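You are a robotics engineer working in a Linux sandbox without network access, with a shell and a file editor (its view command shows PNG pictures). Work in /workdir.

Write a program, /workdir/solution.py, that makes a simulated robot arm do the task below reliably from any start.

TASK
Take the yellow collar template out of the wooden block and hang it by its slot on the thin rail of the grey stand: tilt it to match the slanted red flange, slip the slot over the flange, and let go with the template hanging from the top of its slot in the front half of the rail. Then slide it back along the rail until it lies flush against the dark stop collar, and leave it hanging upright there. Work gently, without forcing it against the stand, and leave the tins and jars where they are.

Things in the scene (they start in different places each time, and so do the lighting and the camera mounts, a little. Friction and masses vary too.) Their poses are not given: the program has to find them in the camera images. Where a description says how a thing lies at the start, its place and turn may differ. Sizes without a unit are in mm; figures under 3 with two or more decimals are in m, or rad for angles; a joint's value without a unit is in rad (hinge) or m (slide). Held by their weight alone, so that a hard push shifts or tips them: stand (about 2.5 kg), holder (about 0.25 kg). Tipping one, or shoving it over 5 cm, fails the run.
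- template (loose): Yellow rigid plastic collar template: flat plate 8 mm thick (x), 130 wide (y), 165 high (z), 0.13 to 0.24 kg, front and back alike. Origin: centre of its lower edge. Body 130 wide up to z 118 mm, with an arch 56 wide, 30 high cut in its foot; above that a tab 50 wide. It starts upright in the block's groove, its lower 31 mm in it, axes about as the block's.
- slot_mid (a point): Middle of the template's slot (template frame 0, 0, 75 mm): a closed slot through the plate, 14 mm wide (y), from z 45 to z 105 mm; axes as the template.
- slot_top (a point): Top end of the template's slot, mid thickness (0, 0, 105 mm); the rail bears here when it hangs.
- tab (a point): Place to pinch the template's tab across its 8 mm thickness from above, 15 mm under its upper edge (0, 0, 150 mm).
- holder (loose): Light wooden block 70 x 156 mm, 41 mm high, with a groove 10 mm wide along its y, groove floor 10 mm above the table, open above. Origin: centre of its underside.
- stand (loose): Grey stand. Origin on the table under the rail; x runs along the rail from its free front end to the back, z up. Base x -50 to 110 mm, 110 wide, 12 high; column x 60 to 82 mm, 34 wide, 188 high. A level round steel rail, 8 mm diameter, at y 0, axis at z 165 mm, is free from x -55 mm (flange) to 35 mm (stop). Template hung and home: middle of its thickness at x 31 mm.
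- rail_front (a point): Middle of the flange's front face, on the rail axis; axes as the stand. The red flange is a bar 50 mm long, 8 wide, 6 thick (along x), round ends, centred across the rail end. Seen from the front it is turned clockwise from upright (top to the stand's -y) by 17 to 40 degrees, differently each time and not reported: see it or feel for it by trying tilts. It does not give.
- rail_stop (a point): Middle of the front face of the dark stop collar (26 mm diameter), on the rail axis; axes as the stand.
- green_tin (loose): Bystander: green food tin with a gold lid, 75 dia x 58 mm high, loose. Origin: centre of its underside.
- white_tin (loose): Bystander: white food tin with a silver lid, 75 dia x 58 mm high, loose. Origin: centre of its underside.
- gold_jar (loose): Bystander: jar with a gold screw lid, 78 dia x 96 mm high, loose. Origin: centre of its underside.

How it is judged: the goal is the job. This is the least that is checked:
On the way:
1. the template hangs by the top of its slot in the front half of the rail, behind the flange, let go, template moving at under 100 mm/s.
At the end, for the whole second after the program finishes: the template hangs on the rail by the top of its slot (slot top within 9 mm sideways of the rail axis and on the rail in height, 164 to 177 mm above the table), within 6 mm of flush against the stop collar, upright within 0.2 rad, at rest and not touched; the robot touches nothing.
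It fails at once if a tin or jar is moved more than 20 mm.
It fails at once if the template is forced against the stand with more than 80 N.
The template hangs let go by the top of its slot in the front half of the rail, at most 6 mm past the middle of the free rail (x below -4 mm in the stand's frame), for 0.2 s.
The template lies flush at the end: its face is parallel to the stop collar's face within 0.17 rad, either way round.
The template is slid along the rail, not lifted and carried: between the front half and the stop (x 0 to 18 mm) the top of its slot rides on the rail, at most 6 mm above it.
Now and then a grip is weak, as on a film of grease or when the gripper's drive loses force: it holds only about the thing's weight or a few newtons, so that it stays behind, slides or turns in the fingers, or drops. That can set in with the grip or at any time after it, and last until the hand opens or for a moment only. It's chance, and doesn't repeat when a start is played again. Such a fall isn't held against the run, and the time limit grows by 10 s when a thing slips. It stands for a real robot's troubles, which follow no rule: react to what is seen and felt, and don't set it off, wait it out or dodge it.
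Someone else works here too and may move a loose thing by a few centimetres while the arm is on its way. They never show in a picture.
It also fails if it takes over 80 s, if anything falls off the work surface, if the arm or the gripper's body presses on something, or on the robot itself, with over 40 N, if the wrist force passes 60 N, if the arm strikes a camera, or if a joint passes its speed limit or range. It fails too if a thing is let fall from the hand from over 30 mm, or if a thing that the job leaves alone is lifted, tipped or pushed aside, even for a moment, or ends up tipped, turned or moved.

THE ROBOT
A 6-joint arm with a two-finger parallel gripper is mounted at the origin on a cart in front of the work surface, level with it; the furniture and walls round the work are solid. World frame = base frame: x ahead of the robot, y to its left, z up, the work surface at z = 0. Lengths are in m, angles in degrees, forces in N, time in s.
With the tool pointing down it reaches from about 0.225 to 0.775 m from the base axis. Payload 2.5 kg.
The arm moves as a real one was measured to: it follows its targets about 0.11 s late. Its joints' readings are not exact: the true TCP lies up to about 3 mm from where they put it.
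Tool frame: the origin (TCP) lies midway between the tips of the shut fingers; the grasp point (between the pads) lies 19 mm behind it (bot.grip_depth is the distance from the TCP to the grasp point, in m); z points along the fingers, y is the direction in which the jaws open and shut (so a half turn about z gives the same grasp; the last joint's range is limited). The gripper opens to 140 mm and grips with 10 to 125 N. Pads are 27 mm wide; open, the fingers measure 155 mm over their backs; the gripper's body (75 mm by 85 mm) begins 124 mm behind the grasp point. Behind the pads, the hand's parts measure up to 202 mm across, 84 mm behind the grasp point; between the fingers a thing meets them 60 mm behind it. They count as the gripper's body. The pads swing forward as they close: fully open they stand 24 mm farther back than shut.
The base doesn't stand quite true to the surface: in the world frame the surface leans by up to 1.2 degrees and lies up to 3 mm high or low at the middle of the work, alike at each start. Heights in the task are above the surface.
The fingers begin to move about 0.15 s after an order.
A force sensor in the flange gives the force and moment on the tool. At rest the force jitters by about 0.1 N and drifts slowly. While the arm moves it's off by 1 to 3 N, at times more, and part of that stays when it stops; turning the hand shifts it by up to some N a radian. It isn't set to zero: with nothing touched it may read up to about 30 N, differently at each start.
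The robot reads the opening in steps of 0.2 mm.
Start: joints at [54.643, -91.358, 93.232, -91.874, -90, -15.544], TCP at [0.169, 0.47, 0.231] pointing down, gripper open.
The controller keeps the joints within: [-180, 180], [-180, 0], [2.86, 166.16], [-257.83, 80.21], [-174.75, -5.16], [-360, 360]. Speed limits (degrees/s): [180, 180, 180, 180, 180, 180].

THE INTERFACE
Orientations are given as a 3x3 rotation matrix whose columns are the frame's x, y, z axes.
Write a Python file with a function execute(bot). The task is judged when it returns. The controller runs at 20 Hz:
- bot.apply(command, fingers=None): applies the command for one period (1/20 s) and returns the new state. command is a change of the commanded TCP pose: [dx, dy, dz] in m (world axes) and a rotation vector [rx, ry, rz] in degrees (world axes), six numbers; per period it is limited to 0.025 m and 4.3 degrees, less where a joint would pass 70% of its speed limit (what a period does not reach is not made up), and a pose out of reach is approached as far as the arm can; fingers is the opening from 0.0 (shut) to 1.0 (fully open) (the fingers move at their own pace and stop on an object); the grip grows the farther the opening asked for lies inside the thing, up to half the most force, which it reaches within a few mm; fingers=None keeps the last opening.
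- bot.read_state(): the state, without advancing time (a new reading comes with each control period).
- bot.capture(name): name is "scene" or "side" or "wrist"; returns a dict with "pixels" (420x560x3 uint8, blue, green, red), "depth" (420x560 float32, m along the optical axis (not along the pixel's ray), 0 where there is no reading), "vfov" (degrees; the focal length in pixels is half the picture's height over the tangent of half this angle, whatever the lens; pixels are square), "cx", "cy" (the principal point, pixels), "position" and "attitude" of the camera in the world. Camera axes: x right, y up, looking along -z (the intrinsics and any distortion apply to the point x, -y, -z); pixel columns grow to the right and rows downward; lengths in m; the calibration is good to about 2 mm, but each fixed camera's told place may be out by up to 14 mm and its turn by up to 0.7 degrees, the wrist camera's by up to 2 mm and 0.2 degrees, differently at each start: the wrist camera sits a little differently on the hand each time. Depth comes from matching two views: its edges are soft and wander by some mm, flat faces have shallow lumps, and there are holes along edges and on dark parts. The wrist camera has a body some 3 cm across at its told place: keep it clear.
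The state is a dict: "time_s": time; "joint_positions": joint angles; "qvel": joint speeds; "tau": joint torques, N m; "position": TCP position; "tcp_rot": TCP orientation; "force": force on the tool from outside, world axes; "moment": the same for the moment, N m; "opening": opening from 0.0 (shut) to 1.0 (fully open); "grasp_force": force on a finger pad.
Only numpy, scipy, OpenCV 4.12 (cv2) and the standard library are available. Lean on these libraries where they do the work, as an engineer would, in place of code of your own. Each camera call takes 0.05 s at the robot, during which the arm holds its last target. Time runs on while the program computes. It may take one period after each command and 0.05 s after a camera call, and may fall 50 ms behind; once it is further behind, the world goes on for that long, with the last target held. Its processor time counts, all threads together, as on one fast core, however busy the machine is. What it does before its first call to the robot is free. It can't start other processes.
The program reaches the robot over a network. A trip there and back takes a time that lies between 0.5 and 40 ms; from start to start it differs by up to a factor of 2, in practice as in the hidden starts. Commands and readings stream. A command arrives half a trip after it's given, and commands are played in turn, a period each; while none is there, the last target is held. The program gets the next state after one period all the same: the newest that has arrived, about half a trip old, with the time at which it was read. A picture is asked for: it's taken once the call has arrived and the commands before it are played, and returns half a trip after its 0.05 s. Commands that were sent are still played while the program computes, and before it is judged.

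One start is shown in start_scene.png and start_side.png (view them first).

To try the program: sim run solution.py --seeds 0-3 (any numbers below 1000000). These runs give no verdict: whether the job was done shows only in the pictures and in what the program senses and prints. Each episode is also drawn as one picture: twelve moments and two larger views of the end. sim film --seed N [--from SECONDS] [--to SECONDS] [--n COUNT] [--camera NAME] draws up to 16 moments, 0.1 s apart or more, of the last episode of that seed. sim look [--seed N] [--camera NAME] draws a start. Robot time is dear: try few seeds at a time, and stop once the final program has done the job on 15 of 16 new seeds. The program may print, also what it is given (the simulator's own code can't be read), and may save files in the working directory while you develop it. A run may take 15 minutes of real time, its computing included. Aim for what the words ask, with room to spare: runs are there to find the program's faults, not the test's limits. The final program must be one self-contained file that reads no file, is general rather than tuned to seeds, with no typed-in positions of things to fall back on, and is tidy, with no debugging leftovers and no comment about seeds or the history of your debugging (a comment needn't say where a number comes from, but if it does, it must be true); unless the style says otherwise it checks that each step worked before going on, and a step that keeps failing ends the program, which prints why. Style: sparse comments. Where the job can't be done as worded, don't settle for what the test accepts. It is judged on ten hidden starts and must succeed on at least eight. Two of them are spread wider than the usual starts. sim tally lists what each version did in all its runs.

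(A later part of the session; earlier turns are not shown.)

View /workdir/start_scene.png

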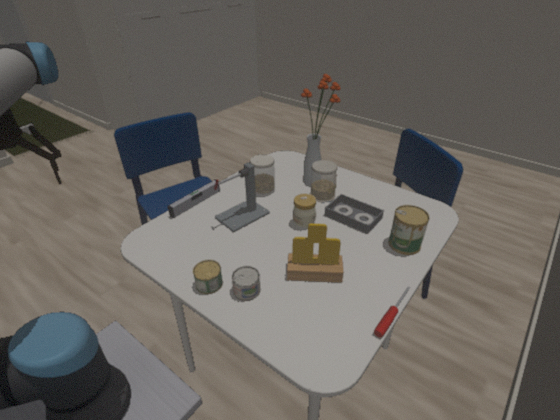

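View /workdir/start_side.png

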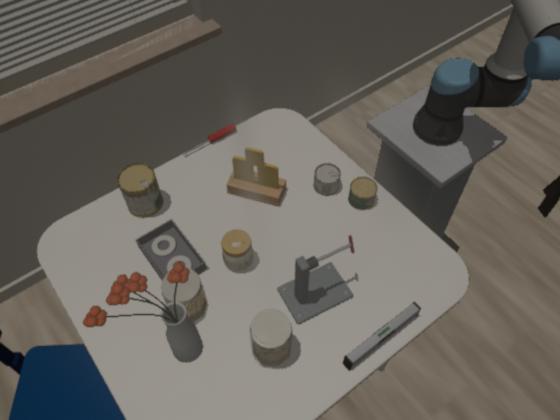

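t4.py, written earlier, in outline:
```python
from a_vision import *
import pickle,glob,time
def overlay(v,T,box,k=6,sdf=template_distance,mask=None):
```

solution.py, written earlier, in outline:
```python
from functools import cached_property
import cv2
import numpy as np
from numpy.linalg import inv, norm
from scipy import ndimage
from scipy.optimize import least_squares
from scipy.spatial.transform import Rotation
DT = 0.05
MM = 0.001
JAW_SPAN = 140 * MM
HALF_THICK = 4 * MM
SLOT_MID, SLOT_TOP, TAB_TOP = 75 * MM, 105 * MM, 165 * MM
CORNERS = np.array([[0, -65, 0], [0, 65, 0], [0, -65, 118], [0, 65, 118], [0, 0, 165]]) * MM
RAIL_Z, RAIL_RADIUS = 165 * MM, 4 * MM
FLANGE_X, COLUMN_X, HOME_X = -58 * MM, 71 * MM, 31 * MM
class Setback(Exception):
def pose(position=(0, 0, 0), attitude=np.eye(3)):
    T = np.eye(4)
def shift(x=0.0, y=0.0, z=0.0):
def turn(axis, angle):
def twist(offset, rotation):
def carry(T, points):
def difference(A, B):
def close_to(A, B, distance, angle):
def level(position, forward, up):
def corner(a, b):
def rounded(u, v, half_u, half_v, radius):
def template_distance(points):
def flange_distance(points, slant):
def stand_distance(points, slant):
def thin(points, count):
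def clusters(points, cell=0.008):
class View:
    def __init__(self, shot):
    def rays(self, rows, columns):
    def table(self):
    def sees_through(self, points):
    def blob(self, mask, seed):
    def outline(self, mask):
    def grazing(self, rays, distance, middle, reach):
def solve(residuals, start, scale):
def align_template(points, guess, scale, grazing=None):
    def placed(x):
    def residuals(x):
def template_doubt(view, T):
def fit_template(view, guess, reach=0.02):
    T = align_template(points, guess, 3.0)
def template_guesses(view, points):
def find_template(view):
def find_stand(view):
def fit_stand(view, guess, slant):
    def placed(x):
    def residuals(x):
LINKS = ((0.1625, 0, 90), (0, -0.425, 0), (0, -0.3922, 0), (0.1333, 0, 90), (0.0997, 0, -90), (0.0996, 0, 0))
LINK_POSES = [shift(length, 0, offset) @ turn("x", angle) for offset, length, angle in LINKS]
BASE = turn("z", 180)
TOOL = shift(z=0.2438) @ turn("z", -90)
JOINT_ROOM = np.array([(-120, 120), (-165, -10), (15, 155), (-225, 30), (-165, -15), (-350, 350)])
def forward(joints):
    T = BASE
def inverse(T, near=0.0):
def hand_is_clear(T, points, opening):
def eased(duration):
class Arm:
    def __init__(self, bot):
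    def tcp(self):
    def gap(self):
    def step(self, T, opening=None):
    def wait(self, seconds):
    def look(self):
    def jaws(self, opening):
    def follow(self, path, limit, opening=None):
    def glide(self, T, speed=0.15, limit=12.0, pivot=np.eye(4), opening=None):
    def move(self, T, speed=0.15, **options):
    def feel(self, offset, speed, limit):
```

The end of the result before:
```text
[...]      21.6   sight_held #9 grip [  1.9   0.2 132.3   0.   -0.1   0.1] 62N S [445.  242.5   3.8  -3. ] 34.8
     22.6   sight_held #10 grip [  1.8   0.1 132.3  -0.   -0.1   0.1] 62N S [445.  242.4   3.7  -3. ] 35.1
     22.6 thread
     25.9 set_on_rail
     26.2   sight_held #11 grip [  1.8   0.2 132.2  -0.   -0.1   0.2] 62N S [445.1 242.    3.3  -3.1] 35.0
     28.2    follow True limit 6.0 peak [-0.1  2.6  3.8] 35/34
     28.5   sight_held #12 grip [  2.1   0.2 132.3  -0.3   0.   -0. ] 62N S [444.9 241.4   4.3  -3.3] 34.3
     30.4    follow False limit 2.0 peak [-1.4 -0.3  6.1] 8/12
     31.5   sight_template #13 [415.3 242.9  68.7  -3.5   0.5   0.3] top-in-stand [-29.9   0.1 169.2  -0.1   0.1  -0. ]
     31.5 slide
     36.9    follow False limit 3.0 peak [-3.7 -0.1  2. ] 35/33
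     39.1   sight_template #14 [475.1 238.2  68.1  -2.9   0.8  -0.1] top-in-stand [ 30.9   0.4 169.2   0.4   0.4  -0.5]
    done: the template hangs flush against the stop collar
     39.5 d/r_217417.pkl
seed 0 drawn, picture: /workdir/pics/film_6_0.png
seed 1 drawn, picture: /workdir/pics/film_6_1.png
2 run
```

View /workdir/pics/film_6_1.png

```bash
cd /workdir; cat > t7.py <<'E'
from solution import *
from t4 import overlay
import pickle
L=pickle.load(open('d/r_217417.pkl','rb'))
o=[]
for i in (3,4,5,6):
    n,c,s,S,G=L['shots'][i]; v=View(c); T=fit_template(v,shift(.6017,-.1753,.0101)@turn('z',44.7)); print(T[:3,3],T[:3,2])
    o.append(overlay(v,T,(245,135,40,175),k=6))
cv2.imwrite('m.png',np.hstack(o))
np.set_printoptions(suppress=True,precision=2,linewidth=170)
for s,c,f in L['states']:
    if 11<s['time_s']<13.3 or 29.5<s['time_s']<31 or 32<s['time_s']<37.5: print(round(s['time_s'],2),s['position']*1e3,s['force'],round(s['opening']*140,1),round(s['grasp_force'],1))
E
python3 t7.py
```

View /workdir/m.png

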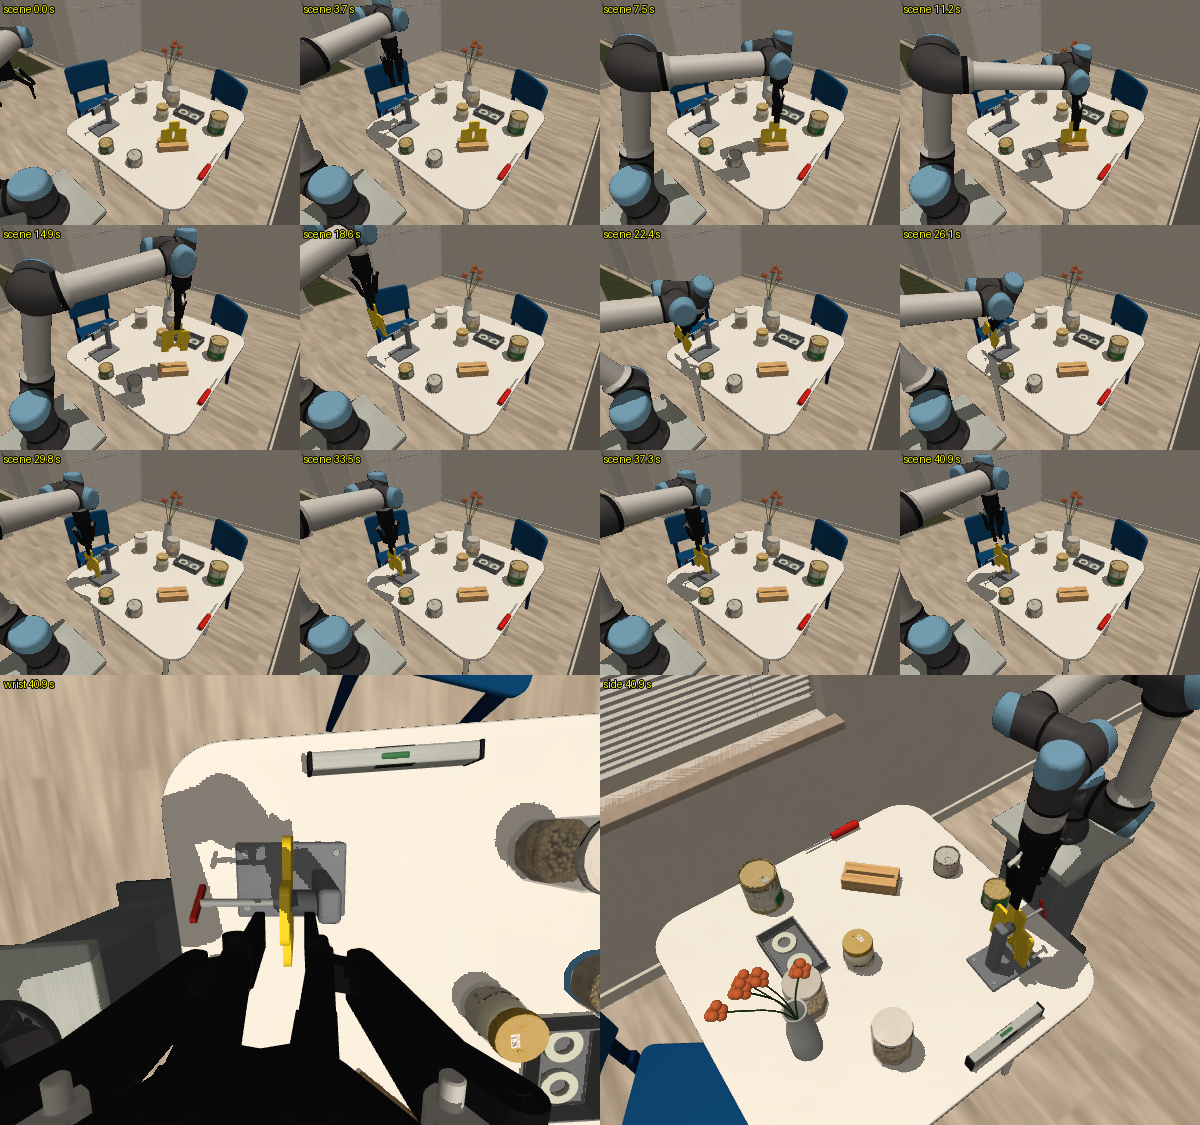

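```text
[ 0.60175279 -0.17528695  0.01010541] [-0.00329302 -0.01680418  0.99985338]
[ 0.59783118 -0.17942211  0.0102366 ] [0.0302175  0.01910857 0.99936068]
[ 0.60147447 -0.17569339  0.01028461] [-2.30113919e-04 -1.33653778e-02  9.99910653e-01]
[ 0.59981716 -0.17742361  0.0101793 ] [1.18660115e-02 4.07095360e-04 9.99929514e-01]
11.04 [ 601.43 -177.49  142.27] [ 4.62 -2.15 -4.12] 50.0 0.0
11.09 [ 601.44 -177.48  142.28] [ 4.71 -2.1  -4.02] 50.0 0.0
11.14 [ 601.45 -177.48  142.28] [ 4.93 -1.84 -4.04] 50.0 0.0
11.19 [ 601.44 -177.47  142.27] [ 4.73 -1.76 -3.98] 50.0 0.0
11.32 [ 601.45 -177.46  142.27] [ 4.86 -2.   -3.76] 50.0 0.0
11.37 [ 601.45 -177.46  142.27] [ 4.83 -1.96 -4.04] 50.0 0.0
11.42 [ 601.44 -177.46  142.26] [ 4.61 -2.   -3.99] 50.0 0.0
11.47 [ 601.45 -177.45  142.27] [ 5.1  -1.95 -4.12] 46.0 0.0
11.52 [ 601.44 -177.46  142.27] [ 4.88 -2.08 -3.8 ] 33.9 0.0
11.57 [ 601.45 -177.46  142.28] [ 4.73 -2.05 -4.46] 21.4 0.0
11.62 [ 601.46 -177.44  142.27] [ 4.4  -2.18 -4.16] 9.0 0.0
11.67 [ 601.58 -177.5   142.49] [ 4.99 -2.75 -2.47] 5.8 62.2
11.72 [ 601.59 -177.51  142.47] [ 4.92 -2.42 -2.28] 5.8 62.2
11.77 [ 601.59 -177.51  142.49] [ 5.02 -2.34 -2.17] 5.8 62.2
11.82 [ 601.59 -177.5   142.48] [ 5.04 -2.37 -2.45] 5.8 62.4
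11.87 [ 601.59 -177.5   142.47] [ 4.96 -2.21 -2.56] 5.8 62.4
11.92 [ 601.47 -177.47  142.31] [ 4.4  -2.21 -4.35] 7.6 10.8
11.97 [ 601.47 -177.48  142.31] [ 5.01 -2.41 -3.93] 7.8 6.5
12.02 [ 601.47 -177.48  142.29] [ 4.85 -2.28 -3.81] 7.8 6.0
12.07 [ 601.47 -177.47  142.29] [ 4.96 -2.8  -3.95] 7.8 5.9
12.12 [ 601.47 -177.47  142.3 ] [ 4.74 -2.25 -3.98] 11.8 0.0
12.17 [ 601.45 -177.46  142.27] [ 4.59 -2.38 -4.15] 21.2 0.0
12.22 [ 601.45 -177.46  142.27] [ 4.96 -2.2  -4.12] 21.9 0.0
12.27 [ 601.45 -177.46  142.28] [ 4.79 -2.27 -4.32] 22.1 0.0
12.32 [ 601.45 -177.46  142.27] [ 4.69 -2.18 -4.01] 22.1 0.0
12.37 [ 601.45 -177.46  142.27] [ 4.67 -2.15 -4.22] 22.1 0.0
12.42 [ 601.44 -177.47  142.27] [ 4.82 -2.59 -3.95] 22.1 0.0
12.47 [ 601.44 -177.45  142.26] [ 4.88 -2.27 -3.95] 22.1 0.0
12.52 [ 601.45 -177.46  142.28] [ 4.64 -2.13 -3.99] 17.9 0.0
12.57 [ 601.47 -177.46  142.29] [ 4.22 -0.15  9.81] 6.5 39.8
12.62 [ 601.57 -177.53  142.49] [ 4.71 -2.03 -1.84] 5.8 62.8
12.67 [ 601.58 -177.53  142.5 ] [ 4.44 -1.78 -1.92] 5.8 62.8
12.72 [ 601.58 -177.52  142.49] [ 4.38 -1.76 -1.82] 5.8 62.8
12.77 [ 601.58 -177.52  142.49] [ 4.41 -1.93 -1.71] 5.8 62.8
12.82 [ 601.59 -177.52  142.49] [ 4.69 -1.76 -1.84] 5.8 62.8
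12.87 [ 601.57 -177.52  142.49] [ 4.42 -1.85 -1.9 ] 5.8 62.8
12.92 [ 601.58 -177.53  142.49] [ 4.2  -1.81 -1.56] 5.8 62.8
12.97 [ 601.56 -177.52  142.51] [ 4.77 -1.88 -3.1 ] 5.8 62.7
13.02 [ 601.42 -177.44  142.6 ] [ 4.39 -2.23 -5.87] 5.8 62.4
13.07 [ 601.32 -177.37  143.09] [ 4.47 -1.83 -5.91] 5.8 62.4
13.12 [ 601.3  -177.37  144.19] [ 4.41 -1.75 -6.16] 5.8 62.4
13.17 [ 601.3  -177.4   145.81] [ 3.89 -1.74 -5.75] 5.8 62.4
13.22 [ 601.31 -177.43  147.89] [ 4.43 -2.3  -5.48] 5.8 62.4
13.27 [ 601.32 -177.47  150.34] [ 4.79 -1.23 -6.19] 5.8 62.4
29.53 [418.15 242.07 204.1 ] [ 3.57 -7.43 -5.48] 5.8 62.4
29.58 [418.18 242.05 203.3 ] [ 3.3  -7.88 -5.62] 5.8 62.4
29.63 [418.19 242.03 202.72] [ 3.52 -7.89 -5.48] 5.8 62.4
29.68 [418.21 242.02 202.4 ] [ 3.45 -7.47 -5.81] 5.8 62.4
29.73 [418.22 242.02 202.26] [ 2.92 -7.54 -5.7 ] 5.8 62.4
29.78 [418.23 242.02 202.19] [ 3.08 -7.73 -5.51] 5.8 62.4
29.83 [418.23 242.03 202.18] [ 2.78 -7.6  -5.65] 5.8 62.4
29.88 [418.24 242.02 202.17] [ 2.84 -7.4  -5.66] 5.8 62.4
29.93 [418.24 242.03 202.17] [ 2.8  -7.85 -5.73] 5.8 62.4
29.98 [418.25 242.03 202.14] [ 3.   -7.92 -5.81] 5.8 62.4
30.03 [418.25 242.03 202.  ] [ 2.76 -7.72 -5.62] 5.8 62.4
30.08 [418.25 242.03 201.8 ] [ 2.45 -7.87 -5.26] 5.8 62.4
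30.13 [418.24 242.03 201.56] [ 2.72 -7.73 -5.8 ] 5.8 62.4
30.18 [418.24 242.03 201.31] [ 2.41 -7.51 -6.  ] 5.8 62.4
30.23 [418.23 242.03 201.06] [ 2.8  -7.13 -5.65] 5.8 62.4
30.28 [418.27 242.04 200.89] [ 2.24 -7.67 -2.85] 5.8 62.7
30.33 [418.32 242.06 200.78] [ 1.27 -7.74 -0.52] 5.8 62.9
30.38 [418.34 242.06 200.73] [ 1.48 -7.73  0.39] 5.8 63.0
30.43 [418.33 242.06 200.79] [ 2.3  -7.69 -1.41] 5.8 63.0
30.48 [418.3  242.04 200.87] [ 2.66 -7.09 -3.01] 5.8 62.7
30.53 [418.29 242.04 200.91] [ 2.7  -6.92 -3.4 ] 5.8 62.7
30.58 [418.24 242.04 200.88] [ 3.34 -6.74 -3.82] 10.0 0.0
30.63 [418.26 242.04 200.87] [ 3.45 -7.23 -4.04] 21.9 0.0
30.68 [418.26 242.04 200.88] [ 3.29 -6.63 -4.16] 27.7 0.0
30.73 [418.27 242.04 200.89] [ 3.01 -6.89 -4.08] 28.1 0.0
30.78 [418.26 242.05 200.89] [ 3.12 -6.64 -3.93] 28.1 0.0
30.83 [418.27 242.03 200.89] [ 3.24 -7.02 -4.03] 28.1 0.0
30.88 [418.27 242.04 200.89] [ 3.24 -6.95 -3.73] 28.1 0.0
30.93 [418.27 242.04 200.88] [ 3.24 -6.87 -3.98] 28.1 0.0
30.98 [418.26 242.04 200.89] [ 3.24 -7.02 -4.01] 28.1 0.0
32.01 [416.45 241.97 200.52] [ 2.83 -7.02 -3.89] 28.1 0.0
32.06 [416.4  241.96 200.51] [ 3.05 -7.1  -3.98] 28.1 0.0
32.11 [416.38 241.95 200.5 ] [ 3.01 -7.04 -3.75] 28.1 0.0
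32.16 [416.37 241.96 200.49] [ 2.68 -7.21 -4.08] 28.1 0.0
32.21 [416.37 241.95 200.49] [ 3.   -6.96 -3.82] 23.9 0.0
32.26 [416.36 241.96 200.48] [ 2.89 -6.9  -4.21] 12.0 0.0
32.31 [416.38 241.96 200.49] [ 2.68 -6.84 -3.78] 9.1 0.0
32.36 [416.38 241.95 200.49] [ 2.57 -7.05 -3.6 ] 9.0 0.0
32.41 [416.38 241.96 200.49] [ 2.9  -6.73 -3.97] 9.0 0.1
32.46 [416.37 241.96 200.48] [ 2.66 -6.8  -3.95] 9.0 0.1
32.51 [416.39 241.95 200.49] [ 2.84 -6.96 -3.45] 9.0 0.0
32.56 [416.46 241.94 200.49] [ 2.83 -7.1  -4.19] 9.0 0.0
32.61 [416.64 241.91 200.49] [ 2.53 -7.14 -3.74] 9.0 0.0
32.66 [416.93 241.92 200.49] [ 2.71 -7.3  -3.63] 9.0 0.0
32.71 [417.36 241.91 200.49] [ 2.17 -7.16 -3.49] 9.0 0.0
32.76 [417.93 241.87 200.5 ] [ 2.14 -7.24 -3.35] 9.0 0.0
32.81 [418.6  241.84 200.48] [ 2.4  -6.92 -3.73] 9.0 0.2
32.86 [419.4  241.79 200.48] [ 1.48 -7.78 -3.23] 9.0 1.1
32.91 [420.34 241.74 200.48] [ 2.56 -7.41 -3.5 ] 9.0 0.2
32.96 [421.39 241.67 200.46] [ 2.19 -7.34 -3.27] 9.0 0.3
33.01 [422.53 241.61 200.46] [ 1.55 -7.43 -3.37] 9.0 0.2
33.06 [423.79 241.55 200.45] [ 1.65 -7.83 -3.27] 9.0 0.2
33.11 [425.1  241.47 200.43] [ 1.83 -7.8  -3.96] 9.0 0.2
33.16 [426.54 241.38 200.43] [ 1.96 -7.47 -3.27] 9.0 0.3
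33.21 [428.01 241.29 200.42] [ 2.08 -7.58 -3.35] 9.0 0.2
33.26 [429.57 241.2  200.41] [ 2.29 -7.34 -3.04] 9.0 0.6
33.31 [431.18 241.11 200.37] [ 2.56 -8.11 -3.38] 9.0 0.3
33.36 [432.86 241.01 200.34] [ 2.08 -7.53 -3.94] 9.0 0.2
33.41 [434.56 240.9  200.33] [ 2.06 -7.82 -4.53] 9.0 0.4
33.46 [436.31 240.81 200.34] [ 1.92 -7.5  -4.28] 9.0 0.3
33.51 [438.1  240.7  200.32] [ 1.93 -7.25 -4.05] 9.0 0.3
33.56 [439.91 240.59 200.31] [ 1.69 -7.35 -4.14] 9.0 0.3
33.61 [441.74 240.48 200.28] [ 1.43 -7.44 -3.95] 9.0 0.3
33.66 [443.58 240.38 200.27] [ 2.35 -7.41 -4.41] 9.0 0.3
33.71 [445.43 240.26 200.26] [ 2.85 -6.83 -4.51] 9.0 0.3
33.76 [447.27 240.15 200.25] [ 2.48 -7.33 -4.47] 9.0 0.3
33.81 [449.1  240.04 200.23] [ 2.42 -7.11 -4.61] 9.0 0.3
33.86 [450.92 239.94 200.22] [ 2.34 -6.92 -4.74] 9.0 0.3
33.91 [452.71 239.84 200.21] [ 1.82 -7.97 -4.07] 9.0 0.3
33.96 [454.47 239.73 200.19] [ 2.72 -8.13 -4.46] 9.0 0.3
34.01 [456.19 239.63 200.21] [ 2.8 -8.3 -4.5] 9.0 0.3
34.06 [457.87 239.54 200.21] [ 2.84 -7.59 -3.72] 9.0 0.3
34.11 [459.51 239.44 200.19] [ 2.05 -7.34 -4.  ] 9.0 0.4
34.16 [461.07 239.36 200.18] [ 1.95 -7.43 -3.85] 9.0 0.4
34.21 [462.58 239.27 200.16] [ 1.96 -7.69 -3.32] 9.0 0.4
34.26 [464.   239.18 200.15] [ 2.11 -7.88 -3.29] 9.0 0.4
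34.31 [465.36 239.11 200.15] [ 1.73 -8.19 -3.64] 9.0 0.4
34.36 [466.62 239.03 200.14] [ 2.08 -8.14 -3.28] 9.0 0.4
34.41 [467.79 238.96 200.13] [ 1.23 -7.32 -3.6 ] 9.0 0.4
34.46 [468.86 238.89 200.13] [ 1.93 -7.95 -3.3 ] 9.0 0.4
34.51 [469.83 238.83 200.12] [ 2.35 -7.65 -3.62] 9.0 0.4
34.56 [470.67 238.79 200.11] [ 2.19 -7.48 -3.25] 9.0 0.4
34.61 [471.39 238.74 200.09] [ 2.05 -7.69 -3.1 ] 9.0 0.4
34.66 [471.98 238.71 200.09] [ 2.61 -7.57 -3.17] 9.0 0.4
34.71 [472.45 238.68 200.08] [ 1.85 -8.09 -3.68] 9.0 0.4
34.76 [472.76 238.66 200.08] [ 2.01 -8.02 -3.81] 9.0 0.4
34.81 [472.95 238.65 200.09] [ 2.6  -7.42 -3.83] 9.0 0.4
34.86 [473.02 238.65 200.1 ] [ 2.49 -7.66 -3.8 ] 9.0 0.4
34.91 [473.06 238.65 200.1 ] [ 2.21 -7.59 -3.68] 9.0 0.4
34.96 [473.07 238.65 200.09] [ 2.39 -7.9  -3.75] 9.0 0.4
35.01 [473.07 238.66 200.1 ] [ 2.4  -7.92 -3.7 ] 9.0 0.4
35.06 [473.07 238.66 200.1 ] [ 2.42 -7.64 -4.07] 9.0 0.4
35.11 [473.11 238.65 200.09] [ 2.07 -7.6  -3.79] 9.0 0.4
35.16 [473.25 238.64 200.1 ] [ 2.23 -7.73 -3.75] 9.0 0.4
35.21 [473.44 238.63 200.1 ] [ 2.04 -7.55 -3.87] 9.0 0.3
35.26 [473.67 238.62 200.09] [ 2.22 -7.55 -3.89] 9.0 0.4
35.31 [473.9  238.6  200.09] [ 2.2  -7.59 -3.78] 9.0 0.4
35.36 [474.14 238.59 200.09] [ 2.06 -7.7  -3.86] 9.0 0.4
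35.41 [474.38 238.58 200.08] [ 2.21 -7.78 -3.81] 9.0 0.4
35.46 [474.62 238.56 200.09] [ 2.03 -7.78 -3.71] 9.0 0.4
35.51 [474.86 238.55 200.08] [ 1.84 -7.87 -3.72] 9.0 0.4
35.56 [475.1  238.53 200.06] [ 2.   -7.88 -3.63] 9.0 0.4
35.61 [475.35 238.52 200.08] [ 1.99 -7.84 -3.98] 9.0 0.4
35.66 [475.59 238.51 200.07] [ 1.63 -7.52 -4.03] 9.0 0.4
35.71 [475.83 238.48 200.07] [ 1.86 -7.88 -3.55] 9.0 0.4
35.76 [476.07 238.47 200.06] [ 1.87 -7.59 -3.58] 9.0 0.4
35.81 [476.31 238.47 200.07] [ 1.99 -7.45 -3.38] 9.0 0.4
35.86 [476.55 238.45 200.06] [ 1.7  -7.35 -3.41] 9.0 0.4
35.91 [476.8  238.43 200.06] [ 1.79 -7.57 -3.39] 9.0 0.4
35.96 [477.04 238.42 200.07] [ 1.94 -7.67 -2.96] 9.0 0.4
36.01 [477.29 238.41 200.07] [ 1.37 -7.45 -3.69] 9.0 0.4
36.06 [477.52 238.4  200.06] [ 2.01 -7.49 -3.34] 9.0 0.4
36.11 [477.78 238.37 200.07] [ 1.79 -7.77 -3.74] 9.0 0.4
36.16 [478.01 238.37 200.06] [ 1.89 -7.31 -3.69] 9.0 0.4
36.21 [478.25 238.35 200.06] [ 2.05 -7.67 -3.75] 9.0 0.4
36.26 [478.5  238.34 200.06] [ 1.81 -7.11 -3.41] 9.0 0.4
36.31 [478.74 238.32 200.05] [ 1.65 -7.3  -3.6 ] 9.0 0.4
36.36 [478.97 238.31 200.04] [ 1.78 -7.34 -3.49] 9.0 0.4
36.41 [479.22 238.29 200.05] [ 1.93 -7.48 -3.64] 9.0 0.4
36.46 [479.46 238.27 200.05] [ 1.81 -7.67 -3.24] 9.0 0.4
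36.51 [479.71 238.26 200.05] [ 1.88 -7.82 -3.97] 9.0 0.4
36.56 [479.95 238.25 200.05] [ 1.94 -7.32 -4.34] 9.0 0.4
36.61 [480.17 238.24 200.04] [ 1.3  -7.69 -3.65] 9.0 0.7
36.66 [480.34 238.23 200.03] [ 0.51 -8.04 -3.07] 9.0 1.6
36.71 [480.48 238.23 200.01] [-0.16 -7.96 -2.45] 9.0 2.4
36.76 [480.59 238.23 199.99] [-1.01 -8.09 -2.15] 9.0 3.1
36.81 [480.65 238.23 199.99] [-1.29 -8.   -1.7 ] 9.0 3.4
36.86 [480.63 238.24 200.01] [-1.02 -8.15 -2.12] 9.0 3.3
36.91 [480.53 238.26 199.99] [-0.46 -8.2  -1.84] 9.0 2.7
36.96 [480.42 238.29 199.98] [ 0.43 -7.82 -2.11] 9.0 2.2
37.01 [480.34 238.31 199.99] [ 0.65 -8.05 -2.57] 9.0 1.7
37.06 [480.25 238.3  199.99] [ 1.21 -7.95 -2.83] 9.0 1.2
37.11 [480.16 238.3  200.  ] [ 1.79 -7.69 -3.02] 9.0 0.7
37.16 [480.1  238.29 200.01] [ 1.83 -7.8  -3.11] 9.0 0.5
37.21 [480.07 238.3  200.01] [ 2.54 -7.81 -3.62] 9.0 0.3
37.26 [480.07 238.29 200.01] [ 2.08 -7.62 -3.61] 9.0 0.3
37.31 [480.06 238.29 200.01] [ 2.55 -7.66 -3.78] 9.0 0.3
37.36 [480.06 238.28 200.01] [ 2.14 -7.86 -3.34] 9.0 0.3
37.41 [480.07 238.29 200.01] [ 3.07 -7.92 -3.95] 13.1 0.0
37.46 [480.09 238.26 200.  ] [ 3.04 -7.91 -3.77] 25.1 0.0
```

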